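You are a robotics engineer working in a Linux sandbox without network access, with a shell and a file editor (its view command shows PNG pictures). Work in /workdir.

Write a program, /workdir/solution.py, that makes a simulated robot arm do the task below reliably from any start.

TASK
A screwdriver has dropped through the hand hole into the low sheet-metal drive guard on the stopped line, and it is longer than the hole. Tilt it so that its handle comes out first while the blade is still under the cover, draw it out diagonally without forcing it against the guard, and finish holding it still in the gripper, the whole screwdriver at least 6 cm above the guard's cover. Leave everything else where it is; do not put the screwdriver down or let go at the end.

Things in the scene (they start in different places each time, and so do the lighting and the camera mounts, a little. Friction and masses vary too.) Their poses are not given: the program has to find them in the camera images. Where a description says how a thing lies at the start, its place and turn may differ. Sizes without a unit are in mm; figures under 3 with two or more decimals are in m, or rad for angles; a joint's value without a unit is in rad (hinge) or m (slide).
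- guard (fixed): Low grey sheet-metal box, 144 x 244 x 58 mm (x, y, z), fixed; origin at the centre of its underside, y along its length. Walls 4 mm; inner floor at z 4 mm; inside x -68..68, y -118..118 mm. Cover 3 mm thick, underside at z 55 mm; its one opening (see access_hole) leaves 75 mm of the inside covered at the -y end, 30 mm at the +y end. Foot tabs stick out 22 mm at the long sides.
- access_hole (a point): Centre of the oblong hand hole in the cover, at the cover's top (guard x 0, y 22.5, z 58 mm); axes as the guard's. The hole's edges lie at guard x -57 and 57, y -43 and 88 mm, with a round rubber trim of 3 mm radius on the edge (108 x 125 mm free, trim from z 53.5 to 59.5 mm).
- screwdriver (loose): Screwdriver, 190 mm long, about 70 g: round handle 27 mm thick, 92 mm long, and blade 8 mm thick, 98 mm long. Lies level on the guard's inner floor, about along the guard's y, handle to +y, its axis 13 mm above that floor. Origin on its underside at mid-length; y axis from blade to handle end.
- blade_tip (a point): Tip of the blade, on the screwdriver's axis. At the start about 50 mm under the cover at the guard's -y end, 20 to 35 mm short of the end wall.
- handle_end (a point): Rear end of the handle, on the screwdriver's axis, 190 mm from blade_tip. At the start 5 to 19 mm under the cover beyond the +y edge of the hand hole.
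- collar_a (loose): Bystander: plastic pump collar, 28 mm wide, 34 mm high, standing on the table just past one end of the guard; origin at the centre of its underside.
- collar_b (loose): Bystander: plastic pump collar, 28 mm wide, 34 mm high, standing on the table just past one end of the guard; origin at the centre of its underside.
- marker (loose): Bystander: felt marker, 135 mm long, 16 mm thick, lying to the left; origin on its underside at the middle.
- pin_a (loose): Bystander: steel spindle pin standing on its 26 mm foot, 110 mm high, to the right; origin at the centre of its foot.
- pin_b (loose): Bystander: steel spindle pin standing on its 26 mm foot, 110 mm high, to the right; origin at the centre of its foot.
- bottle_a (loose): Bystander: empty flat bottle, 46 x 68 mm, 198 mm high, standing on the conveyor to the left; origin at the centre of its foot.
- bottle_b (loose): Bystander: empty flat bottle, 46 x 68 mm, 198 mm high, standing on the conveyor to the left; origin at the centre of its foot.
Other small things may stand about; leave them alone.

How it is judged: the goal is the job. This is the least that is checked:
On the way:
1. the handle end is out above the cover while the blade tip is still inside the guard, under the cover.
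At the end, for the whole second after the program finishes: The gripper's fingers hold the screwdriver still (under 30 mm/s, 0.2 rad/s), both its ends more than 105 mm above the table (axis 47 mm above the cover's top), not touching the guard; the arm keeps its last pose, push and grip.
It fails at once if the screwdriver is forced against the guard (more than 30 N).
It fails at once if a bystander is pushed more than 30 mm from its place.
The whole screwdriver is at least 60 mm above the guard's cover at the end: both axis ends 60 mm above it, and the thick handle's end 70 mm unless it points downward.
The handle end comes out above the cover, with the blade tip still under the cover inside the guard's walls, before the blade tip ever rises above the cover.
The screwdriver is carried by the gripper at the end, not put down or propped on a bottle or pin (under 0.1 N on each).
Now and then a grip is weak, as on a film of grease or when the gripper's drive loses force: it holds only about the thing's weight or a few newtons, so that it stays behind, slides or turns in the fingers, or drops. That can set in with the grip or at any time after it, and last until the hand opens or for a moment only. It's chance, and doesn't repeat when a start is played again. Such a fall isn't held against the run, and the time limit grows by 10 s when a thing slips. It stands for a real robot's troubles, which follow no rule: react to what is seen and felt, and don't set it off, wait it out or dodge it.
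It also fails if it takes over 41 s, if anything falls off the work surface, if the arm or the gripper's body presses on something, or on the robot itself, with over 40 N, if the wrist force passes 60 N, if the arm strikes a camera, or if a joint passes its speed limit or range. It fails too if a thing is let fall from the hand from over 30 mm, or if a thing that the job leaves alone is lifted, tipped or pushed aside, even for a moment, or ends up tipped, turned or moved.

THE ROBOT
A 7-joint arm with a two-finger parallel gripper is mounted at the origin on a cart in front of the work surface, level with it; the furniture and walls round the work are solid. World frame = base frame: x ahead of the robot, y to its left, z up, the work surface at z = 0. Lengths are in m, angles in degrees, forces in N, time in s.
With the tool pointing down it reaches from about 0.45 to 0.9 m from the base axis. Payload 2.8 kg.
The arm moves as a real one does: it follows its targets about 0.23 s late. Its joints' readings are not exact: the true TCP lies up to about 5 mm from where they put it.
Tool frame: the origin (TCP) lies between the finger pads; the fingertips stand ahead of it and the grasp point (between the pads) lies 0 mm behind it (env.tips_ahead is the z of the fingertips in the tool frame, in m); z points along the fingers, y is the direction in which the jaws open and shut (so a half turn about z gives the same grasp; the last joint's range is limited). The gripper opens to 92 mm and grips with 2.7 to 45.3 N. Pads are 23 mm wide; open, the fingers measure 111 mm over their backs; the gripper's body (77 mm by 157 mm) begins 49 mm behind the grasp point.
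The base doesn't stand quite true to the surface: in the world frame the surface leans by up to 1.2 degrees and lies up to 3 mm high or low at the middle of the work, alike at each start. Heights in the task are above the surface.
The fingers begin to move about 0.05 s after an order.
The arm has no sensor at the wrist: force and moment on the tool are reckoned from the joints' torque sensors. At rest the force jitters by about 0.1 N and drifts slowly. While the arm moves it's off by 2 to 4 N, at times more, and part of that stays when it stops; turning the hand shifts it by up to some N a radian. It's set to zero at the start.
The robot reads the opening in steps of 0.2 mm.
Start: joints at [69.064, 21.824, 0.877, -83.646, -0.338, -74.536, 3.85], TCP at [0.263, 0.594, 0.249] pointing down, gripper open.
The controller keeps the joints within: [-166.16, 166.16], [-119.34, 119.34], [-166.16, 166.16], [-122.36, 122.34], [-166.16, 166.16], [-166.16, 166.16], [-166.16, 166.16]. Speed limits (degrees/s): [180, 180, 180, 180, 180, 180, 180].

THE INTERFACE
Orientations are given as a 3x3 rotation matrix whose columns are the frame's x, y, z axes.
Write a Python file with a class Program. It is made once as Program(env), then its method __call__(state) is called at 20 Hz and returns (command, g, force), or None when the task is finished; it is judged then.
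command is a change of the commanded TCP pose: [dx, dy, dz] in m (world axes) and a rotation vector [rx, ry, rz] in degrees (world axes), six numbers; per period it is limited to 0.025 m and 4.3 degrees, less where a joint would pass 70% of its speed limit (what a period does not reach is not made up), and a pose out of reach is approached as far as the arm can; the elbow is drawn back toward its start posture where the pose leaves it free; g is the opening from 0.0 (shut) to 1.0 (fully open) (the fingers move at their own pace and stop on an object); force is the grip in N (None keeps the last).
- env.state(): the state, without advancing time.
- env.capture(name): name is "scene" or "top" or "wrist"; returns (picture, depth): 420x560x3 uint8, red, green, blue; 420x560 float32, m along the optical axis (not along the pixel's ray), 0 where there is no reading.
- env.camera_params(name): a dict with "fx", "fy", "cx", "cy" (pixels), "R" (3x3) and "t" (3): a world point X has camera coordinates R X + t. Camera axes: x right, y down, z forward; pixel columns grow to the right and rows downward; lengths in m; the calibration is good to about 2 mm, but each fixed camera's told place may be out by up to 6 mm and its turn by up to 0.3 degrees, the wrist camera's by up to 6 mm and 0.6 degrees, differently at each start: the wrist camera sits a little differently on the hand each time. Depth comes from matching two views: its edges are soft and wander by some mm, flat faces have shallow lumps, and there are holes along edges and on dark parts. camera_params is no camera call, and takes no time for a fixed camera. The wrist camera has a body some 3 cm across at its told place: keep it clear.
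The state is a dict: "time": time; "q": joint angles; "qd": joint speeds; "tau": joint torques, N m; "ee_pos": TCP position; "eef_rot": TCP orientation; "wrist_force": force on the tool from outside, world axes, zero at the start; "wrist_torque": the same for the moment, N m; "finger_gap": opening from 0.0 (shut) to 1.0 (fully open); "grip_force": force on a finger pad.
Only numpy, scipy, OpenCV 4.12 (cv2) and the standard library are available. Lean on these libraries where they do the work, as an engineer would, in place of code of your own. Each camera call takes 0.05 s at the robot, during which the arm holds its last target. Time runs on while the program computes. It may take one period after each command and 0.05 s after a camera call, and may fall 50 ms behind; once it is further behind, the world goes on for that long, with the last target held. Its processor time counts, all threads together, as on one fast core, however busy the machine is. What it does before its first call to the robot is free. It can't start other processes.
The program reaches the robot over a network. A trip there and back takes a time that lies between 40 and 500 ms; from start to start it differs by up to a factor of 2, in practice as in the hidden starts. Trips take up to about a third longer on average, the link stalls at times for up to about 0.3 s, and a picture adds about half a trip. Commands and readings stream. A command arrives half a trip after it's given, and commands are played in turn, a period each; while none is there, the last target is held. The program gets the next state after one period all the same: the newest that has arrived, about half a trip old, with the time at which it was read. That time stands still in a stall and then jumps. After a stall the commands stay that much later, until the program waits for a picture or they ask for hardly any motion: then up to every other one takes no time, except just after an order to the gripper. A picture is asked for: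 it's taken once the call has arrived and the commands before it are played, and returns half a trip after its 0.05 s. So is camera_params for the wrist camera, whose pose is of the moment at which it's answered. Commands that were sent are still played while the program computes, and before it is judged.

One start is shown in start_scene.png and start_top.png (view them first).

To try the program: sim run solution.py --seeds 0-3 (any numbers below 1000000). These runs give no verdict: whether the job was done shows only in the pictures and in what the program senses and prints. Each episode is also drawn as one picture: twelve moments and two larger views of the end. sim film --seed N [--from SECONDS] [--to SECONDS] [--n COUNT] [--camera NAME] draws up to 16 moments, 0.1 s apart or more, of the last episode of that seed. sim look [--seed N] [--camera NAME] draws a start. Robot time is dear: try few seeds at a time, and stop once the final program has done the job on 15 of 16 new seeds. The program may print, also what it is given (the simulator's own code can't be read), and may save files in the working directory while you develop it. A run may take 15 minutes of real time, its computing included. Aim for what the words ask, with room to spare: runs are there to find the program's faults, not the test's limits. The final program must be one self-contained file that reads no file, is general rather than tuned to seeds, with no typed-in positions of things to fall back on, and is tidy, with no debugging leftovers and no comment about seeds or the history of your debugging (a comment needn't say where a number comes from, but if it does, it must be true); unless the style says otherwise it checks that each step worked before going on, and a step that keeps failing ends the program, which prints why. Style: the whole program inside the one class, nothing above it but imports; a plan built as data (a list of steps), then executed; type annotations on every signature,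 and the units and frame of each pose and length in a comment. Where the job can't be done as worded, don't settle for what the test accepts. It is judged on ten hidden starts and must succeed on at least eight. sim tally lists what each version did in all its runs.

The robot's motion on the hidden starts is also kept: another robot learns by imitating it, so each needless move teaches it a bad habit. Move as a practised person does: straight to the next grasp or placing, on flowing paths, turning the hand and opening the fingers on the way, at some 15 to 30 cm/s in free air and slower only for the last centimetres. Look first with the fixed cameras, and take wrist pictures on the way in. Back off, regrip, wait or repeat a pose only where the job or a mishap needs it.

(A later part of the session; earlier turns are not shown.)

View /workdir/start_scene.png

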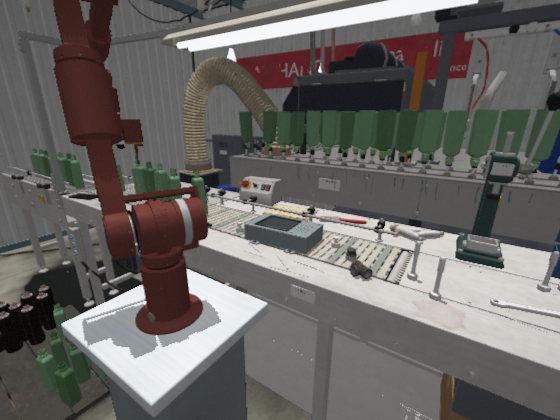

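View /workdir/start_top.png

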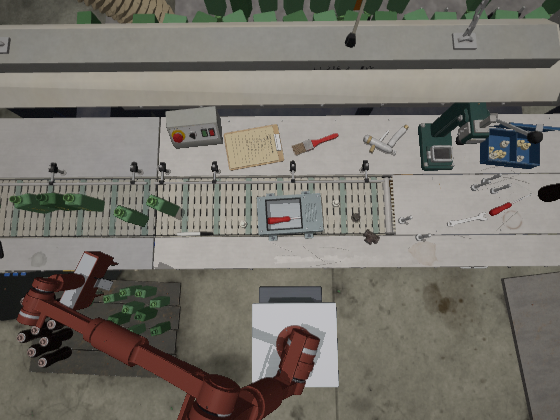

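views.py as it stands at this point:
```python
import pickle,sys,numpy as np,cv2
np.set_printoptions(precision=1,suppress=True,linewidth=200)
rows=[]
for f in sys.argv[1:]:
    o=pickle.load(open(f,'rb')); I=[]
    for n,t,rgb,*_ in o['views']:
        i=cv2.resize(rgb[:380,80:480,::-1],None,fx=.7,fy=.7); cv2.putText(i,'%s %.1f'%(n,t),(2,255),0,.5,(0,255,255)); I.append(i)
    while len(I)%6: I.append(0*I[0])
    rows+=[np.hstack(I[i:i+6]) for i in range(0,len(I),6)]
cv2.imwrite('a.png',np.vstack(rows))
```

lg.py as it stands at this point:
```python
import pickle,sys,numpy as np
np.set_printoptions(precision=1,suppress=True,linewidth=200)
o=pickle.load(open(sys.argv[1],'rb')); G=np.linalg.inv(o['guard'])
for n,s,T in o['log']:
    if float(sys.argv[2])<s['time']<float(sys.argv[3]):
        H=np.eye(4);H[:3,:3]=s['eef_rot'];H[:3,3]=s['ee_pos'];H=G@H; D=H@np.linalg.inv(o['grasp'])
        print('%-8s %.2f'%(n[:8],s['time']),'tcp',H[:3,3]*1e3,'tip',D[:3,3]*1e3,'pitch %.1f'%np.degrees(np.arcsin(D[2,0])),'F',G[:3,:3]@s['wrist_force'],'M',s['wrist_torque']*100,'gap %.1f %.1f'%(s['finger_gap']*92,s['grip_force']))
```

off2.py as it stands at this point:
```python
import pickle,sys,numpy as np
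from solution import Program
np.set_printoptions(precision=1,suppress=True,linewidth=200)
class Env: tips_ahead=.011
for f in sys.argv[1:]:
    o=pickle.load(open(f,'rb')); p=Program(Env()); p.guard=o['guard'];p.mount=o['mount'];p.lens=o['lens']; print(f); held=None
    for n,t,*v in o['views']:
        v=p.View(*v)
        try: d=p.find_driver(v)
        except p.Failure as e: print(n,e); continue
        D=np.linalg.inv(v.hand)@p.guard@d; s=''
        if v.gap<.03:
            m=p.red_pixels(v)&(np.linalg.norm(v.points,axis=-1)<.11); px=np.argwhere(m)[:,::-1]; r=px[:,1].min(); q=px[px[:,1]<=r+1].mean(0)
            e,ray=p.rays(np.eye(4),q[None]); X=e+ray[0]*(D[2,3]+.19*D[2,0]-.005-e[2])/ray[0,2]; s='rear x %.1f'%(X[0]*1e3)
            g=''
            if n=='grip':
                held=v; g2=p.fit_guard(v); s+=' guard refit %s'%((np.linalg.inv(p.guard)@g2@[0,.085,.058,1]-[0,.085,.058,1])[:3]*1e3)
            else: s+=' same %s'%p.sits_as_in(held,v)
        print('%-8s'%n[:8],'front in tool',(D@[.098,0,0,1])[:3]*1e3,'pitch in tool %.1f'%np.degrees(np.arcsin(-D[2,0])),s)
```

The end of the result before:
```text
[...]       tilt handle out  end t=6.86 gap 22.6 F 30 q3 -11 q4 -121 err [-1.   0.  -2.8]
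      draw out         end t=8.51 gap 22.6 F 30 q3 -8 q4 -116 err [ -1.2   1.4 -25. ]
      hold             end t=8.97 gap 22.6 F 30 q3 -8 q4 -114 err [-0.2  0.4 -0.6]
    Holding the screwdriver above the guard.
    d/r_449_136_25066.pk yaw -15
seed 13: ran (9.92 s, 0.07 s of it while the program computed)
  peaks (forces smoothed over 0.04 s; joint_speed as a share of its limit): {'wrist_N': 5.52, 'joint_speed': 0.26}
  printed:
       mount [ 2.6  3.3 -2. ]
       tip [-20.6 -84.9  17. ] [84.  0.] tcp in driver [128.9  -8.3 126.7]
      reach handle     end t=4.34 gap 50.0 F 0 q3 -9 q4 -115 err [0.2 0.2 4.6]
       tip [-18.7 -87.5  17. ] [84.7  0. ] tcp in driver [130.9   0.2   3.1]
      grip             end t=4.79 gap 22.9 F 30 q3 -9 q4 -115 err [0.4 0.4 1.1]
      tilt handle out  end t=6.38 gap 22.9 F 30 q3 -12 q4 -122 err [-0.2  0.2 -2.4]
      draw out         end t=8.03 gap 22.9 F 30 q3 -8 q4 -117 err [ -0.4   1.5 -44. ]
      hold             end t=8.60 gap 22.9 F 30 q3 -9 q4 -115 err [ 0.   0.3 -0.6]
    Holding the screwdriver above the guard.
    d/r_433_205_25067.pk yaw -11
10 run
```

```bash
cd /workdir; python3 views.py d/r_499* d/r_449* d/r_477* d/r_433*; python3 lg.py d/r_499* 5 9.5 | cut -c1-200 | awk 'NR%2==0';  python3 lg.py d/r_449* 5.3 7.2; python3 off2.py d/r_499* d/r_449* d/r_433* d/r_439*
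```

View /workdir/a.png

```text
tilt han 5.24 tcp [10.1 36.8 19.9] tip [  7.1 -93.2  17. ] pitch -0.0 F [ 2.3 -0.6  5.7] M [-9.5 29.2 31.5] gap 22.9 30.0
tilt han 5.34 tcp [10.1 36.8 19.9] tip [  7.1 -93.2  17. ] pitch -0.0 F [ 1.9 -0.8  7.1] M [-9.2 36.2 31.7] gap 22.9 30.0
tilt han 5.43 tcp [10.1 36.8 19.9] tip [  7.1 -93.2  17. ] pitch -0.0 F [ 1.2 -0.6  8.4] M [-10.7  47.1  32.2] gap 22.9 30.0
tilt han 5.54 tcp [10.1 36.7 19.9] tip [  7.1 -93.3  16.9] pitch 0.0 F [3.1 0.5 4.4] M [12.5 18.2 31.6] gap 22.9 30.0
tilt han 5.64 tcp [10.7 35.  20. ] tip [  7.7 -95.   16.5] pitch 0.2 F [ 4.1 -0.8 -0.6] M [-0.1  0.  34.3] gap 22.9 30.0
tilt han 5.74 tcp [ 9.5 31.7 21.2] tip [  6.4 -98.3  16.9] pitch 0.6 F [ 3.6 -1.2 -1.4] M [ 4.1 -3.3 33.1] gap 22.9 30.0
tilt han 5.84 tcp [ 8.9 28.2 23.3] tip [   5.6 -101.7   17.4] pitch 1.3 F [ 3.8 -1.2 -2. ] M [ 7.3 -5.6 32.6] gap 22.9 30.0
tilt han 5.93 tcp [ 9.3 25.5 25.9] tip [   6.  -104.3   17.6] pitch 2.4 F [ 3.6 -1.1 -0.7] M [-4.9 -1.8 32.4] gap 22.9 30.0
tilt han 6.03 tcp [ 9.3 22.9 29.6] tip [   6.  -106.6   17.3] pitch 4.1 F [ 3.5 -1.6 -2.3] M [ 3.9 -7.6 33.7] gap 22.9 30.0
tilt han 6.14 tcp [ 9.6 20.7 35. ] tip [   6.2 -108.1   17. ] pitch 6.7 F [ 4.2 -2.4 -2.3] M [  1.9 -12.5  41.7] gap 22.9 30.0
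tilt han 6.23 tcp [ 9.5 19.  40.5] tip [   6.1 -108.9   16.9] pitch 9.1 F [ 4.1 -1.1 -2.7] M [  2.8 -14.2  35.6] gap 22.9 30.0
tilt han 6.33 tcp [ 9.4 17.1 46.7] tip [   5.9 -109.4   16.8] pitch 12.0 F [ 4.   0.1 -2.7] M [  1.4 -15.9  26.2] gap 22.9 30.0
tilt han 6.44 tcp [ 9.5 14.9 53.2] tip [   6. -110.   17.] pitch 14.9 F [ 4.7 -1.7 -3.2] M [  0.  -21.9  40.5] gap 22.9 30.0
draw out 6.68 tcp [11.2  9.4 60.9] tip [   7.5 -113.3   17.8] pitch 18.1 F [ 3.1 -1.6 -3.5] M [ -6.7 -21.6  26.7] gap 22.9 30.0
draw out 6.78 tcp [11.2 12.4 62. ] tip [   7.9 -109.9   17.8] pitch 18.6 F [ 4.  -2.7 -3.7] M [ -8.  -26.1  39.9] gap 22.9 30.0
draw out 6.89 tcp [ 9.7 16.8 63.1] tip [   6.9 -105.    17.7] pitch 19.1 F [ 5.2 -1.6 -3.3] M [ -0.6 -26.1  45.7] gap 22.9 30.0
draw out 6.98 tcp [ 9.6 18.7 64.6] tip [   6.8 -102.6   17.8] pitch 19.8 F [ 3.9 -1.9 -3.7] M [ -7.8 -24.8  35.8] gap 22.9 30.0
draw out 7.09 tcp [ 9.2 24.7 68.1] tip [  6.3 -95.4  18.1] pitch 21.3 F [ 4.  -1.6 -3.4] M [ -9.3 -26.2  33.7] gap 22.9 30.0
draw out 7.19 tcp [ 8.7 32.4 72.5] tip [  5.8 -85.9  18.5] pitch 23.2 F [ 3.8 -2.4 -4.3] M [ -9.8 -30.4  37.2] gap 22.9 30.0
draw out 7.29 tcp [ 8.3 41.2 77.9] tip [  5.3 -75.1  19.6] pitch 25.4 F [ 2.9 -1.1 -4.9] M [ -5.4 -29.   24. ] gap 22.9 30.0
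draw out 7.39 tcp [ 8.5 50.1 84.8] tip [  5.6 -63.8  22.1] pitch 27.5 F [ 3.6 -2.5 -3.5] M [-20.8 -29.6  35.3] gap 22.9 30.0
draw out 7.48 tcp [ 8.7 58.1 91.9] tip [  5.9 -53.6  25.3] pitch 29.5 F [ 4.  -1.1 -4.1] M [-13.3 -33.4  29.9] gap 22.9 30.0
draw out 7.59 tcp [  9.   67.1 100.9] tip [  6.2 -41.9  30. ] pitch 31.8 F [ 4.3 -2.  -4.4] M [-17.8 -38.9  36. ] gap 22.9 30.0
draw out 7.69 tcp [  9.1  74.  111.2] tip [  6.3 -32.7  36.9] pitch 33.5 F [ 2.7 -1.8 -5.9] M [-13.6 -38.   26.3] gap 22.9 30.0
draw out 7.78 tcp [ 10.   78.4 124.2] tip [  7.3 -26.8  47.8] pitch 34.7 F [ 3.6 -1.7 -5.1] M [-19.4 -39.4  29.6] gap 22.9 22.7
draw out 7.89 tcp [ 11.1  81.5 143.1] tip [  8.4 -22.8  65.3] pitch 35.4 F [ 3.9 -1.9 -5.2] M [-18.8 -42.2  31.5] gap 23.1 19.7
draw out 7.99 tcp [ 11.8  83.7 162.5] tip [  9.1 -19.9  83.8] pitch 35.9 F [ 3.2 -1.5 -5.6] M [-13.  -41.1  26.7] gap 23.1 19.7
draw out 8.09 tcp [ 12.2  83.6 181.9] tip [  9.4 -19.8 103. ] pitch 36.1 F [ 2.8 -1.  -4.6] M [-18.4 -34.7  19.4] gap 23.1 19.7
draw out 8.19 tcp [ 12.4  83.6 200.6] tip [  9.6 -19.7 121.5] pitch 36.1 F [ 3.5 -1.9 -5.1] M [-14.3 -42.6  29.7] gap 23.1 19.7
hold     8.29 tcp [ 12.5  83.4 215.5] tip [  9.7 -19.9 136.4] pitch 36.1 F [ 3.1 -1.3 -4.8] M [-12.4 -39.6  23.9] gap 23.1 19.7
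hold     8.38 tcp [ 12.3  83.2 223.8] tip [  9.5 -20.1 144.8] pitch 36.1 F [ 4.  -1.2 -5.1] M [-10.6 -44.4  28.5] gap 23.1 19.7
hold     8.49 tcp [ 11.9  83.2 228.5] tip [  9.1 -20.2 149.6] pitch 36.1 F [ 3.6 -0.6 -4.9] M [-12.9 -38.9  22.8] gap 23.1 19.7
tilt han 5.46 tcp [-1.6 35.5 19.7] tip [-12.5 -94.2  16.8] pitch -0.0 F [-1.6 -0.1  0.8] M [ -8.9 -25.7   9.1] gap 23.1 9.4
tilt han 5.50 tcp [-1.7 35.4 19.6] tip [-12.7 -94.3  16.7] pitch -0.1 F [-1.6 -0.1  0.7] M [ -8.8 -25.9   9.6] gap 23.3 8.1
tilt han 5.55 tcp [-1.8 35.3 19.5] tip [-12.8 -94.4  16.7] pitch -0.1 F [-1.5 -0.1  1. ] M [ -3.7 -21.6  11.3] gap 23.3 7.9
tilt han 5.60 tcp [-1.8 35.3 19.5] tip [-12.8 -94.5  16.7] pitch -0.1 F [-1.5 -0.2  0.7] M [ -5.7 -23.    9.9] gap 23.3 7.9
tilt han 5.65 tcp [-1.9 35.2 19.4] tip [-12.8 -94.5  16.6] pitch -0.1 F [-1.5 -0.1  0.6] M [ -7.  -23.2   9.1] gap 23.3 7.9
tilt han 5.70 tcp [-1.9 35.3 19.4] tip [-12.8 -94.5  16.6] pitch -0.1 F [-1.4 -0.   0.6] M [ -8.5 -23.8   9.2] gap 23.3 7.9
tilt han 5.76 tcp [-2.  35.2 19.3] tip [-12.9 -94.6  16.6] pitch -0.1 F [-1.4 -0.   0.4] M [-10.  -27.2   9.7] gap 23.3 7.9
tilt han 5.80 tcp [-2.2 34.9 19.2] tip [-13.  -94.8  16.4] pitch -0.1 F [-1.7  0.   0.2] M [ -4.1 -29.1  12.8] gap 23.1 7.9
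tilt han 5.85 tcp [-2.4 34.6 19.5] tip [-13.  -95.2  16.6] pitch -0.0 F [-1.1 -0.1  0. ] M [  0.9 -13.8   8.6] gap 23.1 7.9
tilt han 5.90 tcp [-2.5 34.  20.1] tip [-13.1 -95.7  16.9] pitch 0.1 F [-1.9 -0.2 -1.2] M [ -2.4 -38.8  19.2] gap 22.6 30.0
tilt han 5.95 tcp [-2.3 33.2 21. ] tip [-13.  -96.5  17.2] pitch 0.4 F [-1.1  0.8 -0.4] M [-13.2  -9.8  -2.6] gap 22.6 30.0
tilt han 6.00 tcp [-2.  32.1 22. ] tip [-12.7 -97.6  17.5] pitch 0.7 F [-1.2  0.8 -0.8] M [-21.8 -19.1  -2.7] gap 22.6 30.0
tilt han 6.05 tcp [-1.8 30.6 23.1] tip [-12.6 -99.1  17.8] pitch 1.0 F [-0.2  1.4 -1.1] M [-30.6  -0.8 -19.2] gap 22.6 30.0
tilt han 6.10 tcp [-1.6 28.7 24.2] tip [ -12.5 -100.9   18. ] pitch 1.4 F [-0.3  0.7 -0.1] M [-2.3 11.5 -6.7] gap 22.6 30.0
tilt han 6.15 tcp [-1.5 26.5 25.5] tip [ -12.5 -103.    18.1] pitch 1.9 F [-1.5 -0.1 -0.6] M [ -5.4 -28.   12. ] gap 22.6 30.0
tilt han 6.20 tcp [-1.7 24.2 26.9] tip [ -12.9 -105.2   18.3] pitch 2.5 F [-1.4 -0.2 -1.7] M [-17.7 -44.6  13.4] gap 22.6 30.0
tilt han 6.25 tcp [-2.5 22.4 28.6] tip [ -13.8 -106.9   18.2] pitch 3.3 F [-1.8 -0.6 -1.4] M [ -6.1 -31.1  16.7] gap 22.6 30.0
tilt han 6.30 tcp [-2.5 21.2 30.7] tip [ -13.8 -107.9   18.1] pitch 4.3 F [-1.   0.1 -2. ] M [-23.  -31.2   4.1] gap 22.6 30.0
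tilt han 6.35 tcp [-2.6 20.2 33.2] tip [ -13.8 -108.6   17.9] pitch 5.4 F [-1.  -0.  -1.7] M [-19.4 -30.    5.6] gap 22.6 30.0
tilt han 6.40 tcp [-2.7 19.4 36. ] tip [ -13.9 -109.1   17.8] pitch 6.7 F [-0.6  0.3 -0.9] M [-19.5  -6.2  -3. ] gap 22.6 30.0
tilt han 6.45 tcp [-2.8 18.5 38.9] tip [ -14.  -109.5   17.7] pitch 8.1 F [-0.3  0.  -1.3] M [-14.4 -10.    2.7] gap 22.6 30.0
tilt han 6.50 tcp [-2.9 17.7 42. ] tip [ -14.1 -109.7   17.6] pitch 9.5 F [-2.  -0.5 -1.8] M [-19.4 -51.4  14.5] gap 22.6 30.0
tilt han 6.54 tcp [-3.  17.  44.6] tip [ -14.2 -109.9   17.6] pitch 10.7 F [-1.1 -0.4 -1.3] M [-14.7 -27.4  10.5] gap 22.6 30.0
tilt han 6.60 tcp [-3.1 15.9 48.3] tip [ -14.2 -110.1   17.5] pitch 12.4 F [-0.8 -0.9 -1.5] M [ -4.3 -24.5  16.8] gap 22.6 30.0
tilt han 6.65 tcp [-3.2 15.2 51.3] tip [ -14.3 -110.1   17.5] pitch 13.7 F [-1.4 -0.4 -0. ] M [-17.7 -13.4   6.6] gap 22.6 30.0
tilt han 6.69 tcp [-3.4 14.8 53.6] tip [ -14.3 -109.8   17.5] pitch 14.8 F [-1.  -0.5 -0.8] M [-17.1 -21.4   9.2] gap 22.6 30.0
draw out 6.91 tcp [-2.8 12.8 60.9] tip [ -13.1 -109.7   18. ] pitch 17.9 F [-1.3  0.5 -1.1] M [-46.  -22.1  -9.7] gap 22.6 30.0
draw out 6.96 tcp [-2.8 12.9 61.6] tip [ -13.1 -109.4   18. ] pitch 18.3 F [-0.1  1.  -0.9] M [-48.2  10.  -17.5] gap 22.6 30.0
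draw out 7.01 tcp [-2.8 13.2 62. ] tip [ -13.1 -108.9   17.9] pitch 18.5 F [ 0.1  1.2 -0.8] M [-52.4  19.  -22.5] gap 22.6 30.0
draw out 7.06 tcp [-2.8 13.6 62.4] tip [ -13.1 -108.4   17.9] pitch 18.7 F [-0.4  1.3 -1.1] M [-53.3   6.4 -21.2] gap 22.6 30.0
draw out 7.11 tcp [-2.7 13.8 62.7] tip [ -12.9 -108.    17.9] pitch 18.8 F [-0.6  0.6 -1.1] M [-43.4  -1.8 -10.8] gap 22.6 30.0
draw out 7.16 tcp [-2.5 14.2 63.2] tip [ -12.8 -107.4   17.9] pitch 19.0 F [-1.2 -0.1 -1.6] M [-29.2 -24.2   3.3] gap 22.6 30.0
d/r_499_251_25050.pk
survey   front in tool [-30.4   8.4 123. ] pitch in tool 0.8 
grip     front in tool [-32.1   0.2   2.9] pitch in tool -0.1 rear x 41.6 guard refit [ 0.3 -0.2 -0.1]
tilt han front in tool [-33.7   0.1   5.1] pitch in tool 2.0 rear x 61.0 same True
hold     front in tool [-33.6   0.    4.9] pitch in tool 1.8 rear x 60.9 same True
d/r_449_136_25066.pk
survey   front in tool [-35.4  -9.1 122.3] pitch in tool 0.1 
grip     front in tool [-32.2   0.    2.9] pitch in tool -0.1 rear x 44.9 guard refit [ 0.9 -0.1 -0.2]
tilt han front in tool [-31.9  -0.2   4.7] pitch in tool 2.3 rear x 62.2 same True
hold     front in tool [-31.7  -0.1   4.6] pitch in tool 2.1 rear x 62.2 same True
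d/r_433_205_25067.pk
survey   front in tool [-28.1 -14.9 126.8] pitch in tool 0.5 
grip     front in tool [-32.9   0.7   3.1] pitch in tool -0.1 rear x 33.4 guard refit [-0.8 -1.1 -0.5]
tilt han front in tool [-34.8   0.3   5.7] pitch in tool 2.3 rear x 59.6 same True
hold     front in tool [-34.5   0.4   5.4] pitch in tool 1.9 rear x 59.6 same True
d/r_439_-166_25048.pk
survey   front in tool [-25.8  -3.3 132.4] pitch in tool 1.4 
grip     front in tool [-33.2  -0.3   3. ] pitch in tool -0.0 rear x 33.6 guard refit [-0.2 -1.7 -0.8]
tilt han front in tool [-35.3  -0.3   5.9] pitch in tool 2.1 rear x 59.3 same True
hold     front in tool [-35.2  -0.3   5.7] pitch in tool 2.1 rear x 58.9 same True
```

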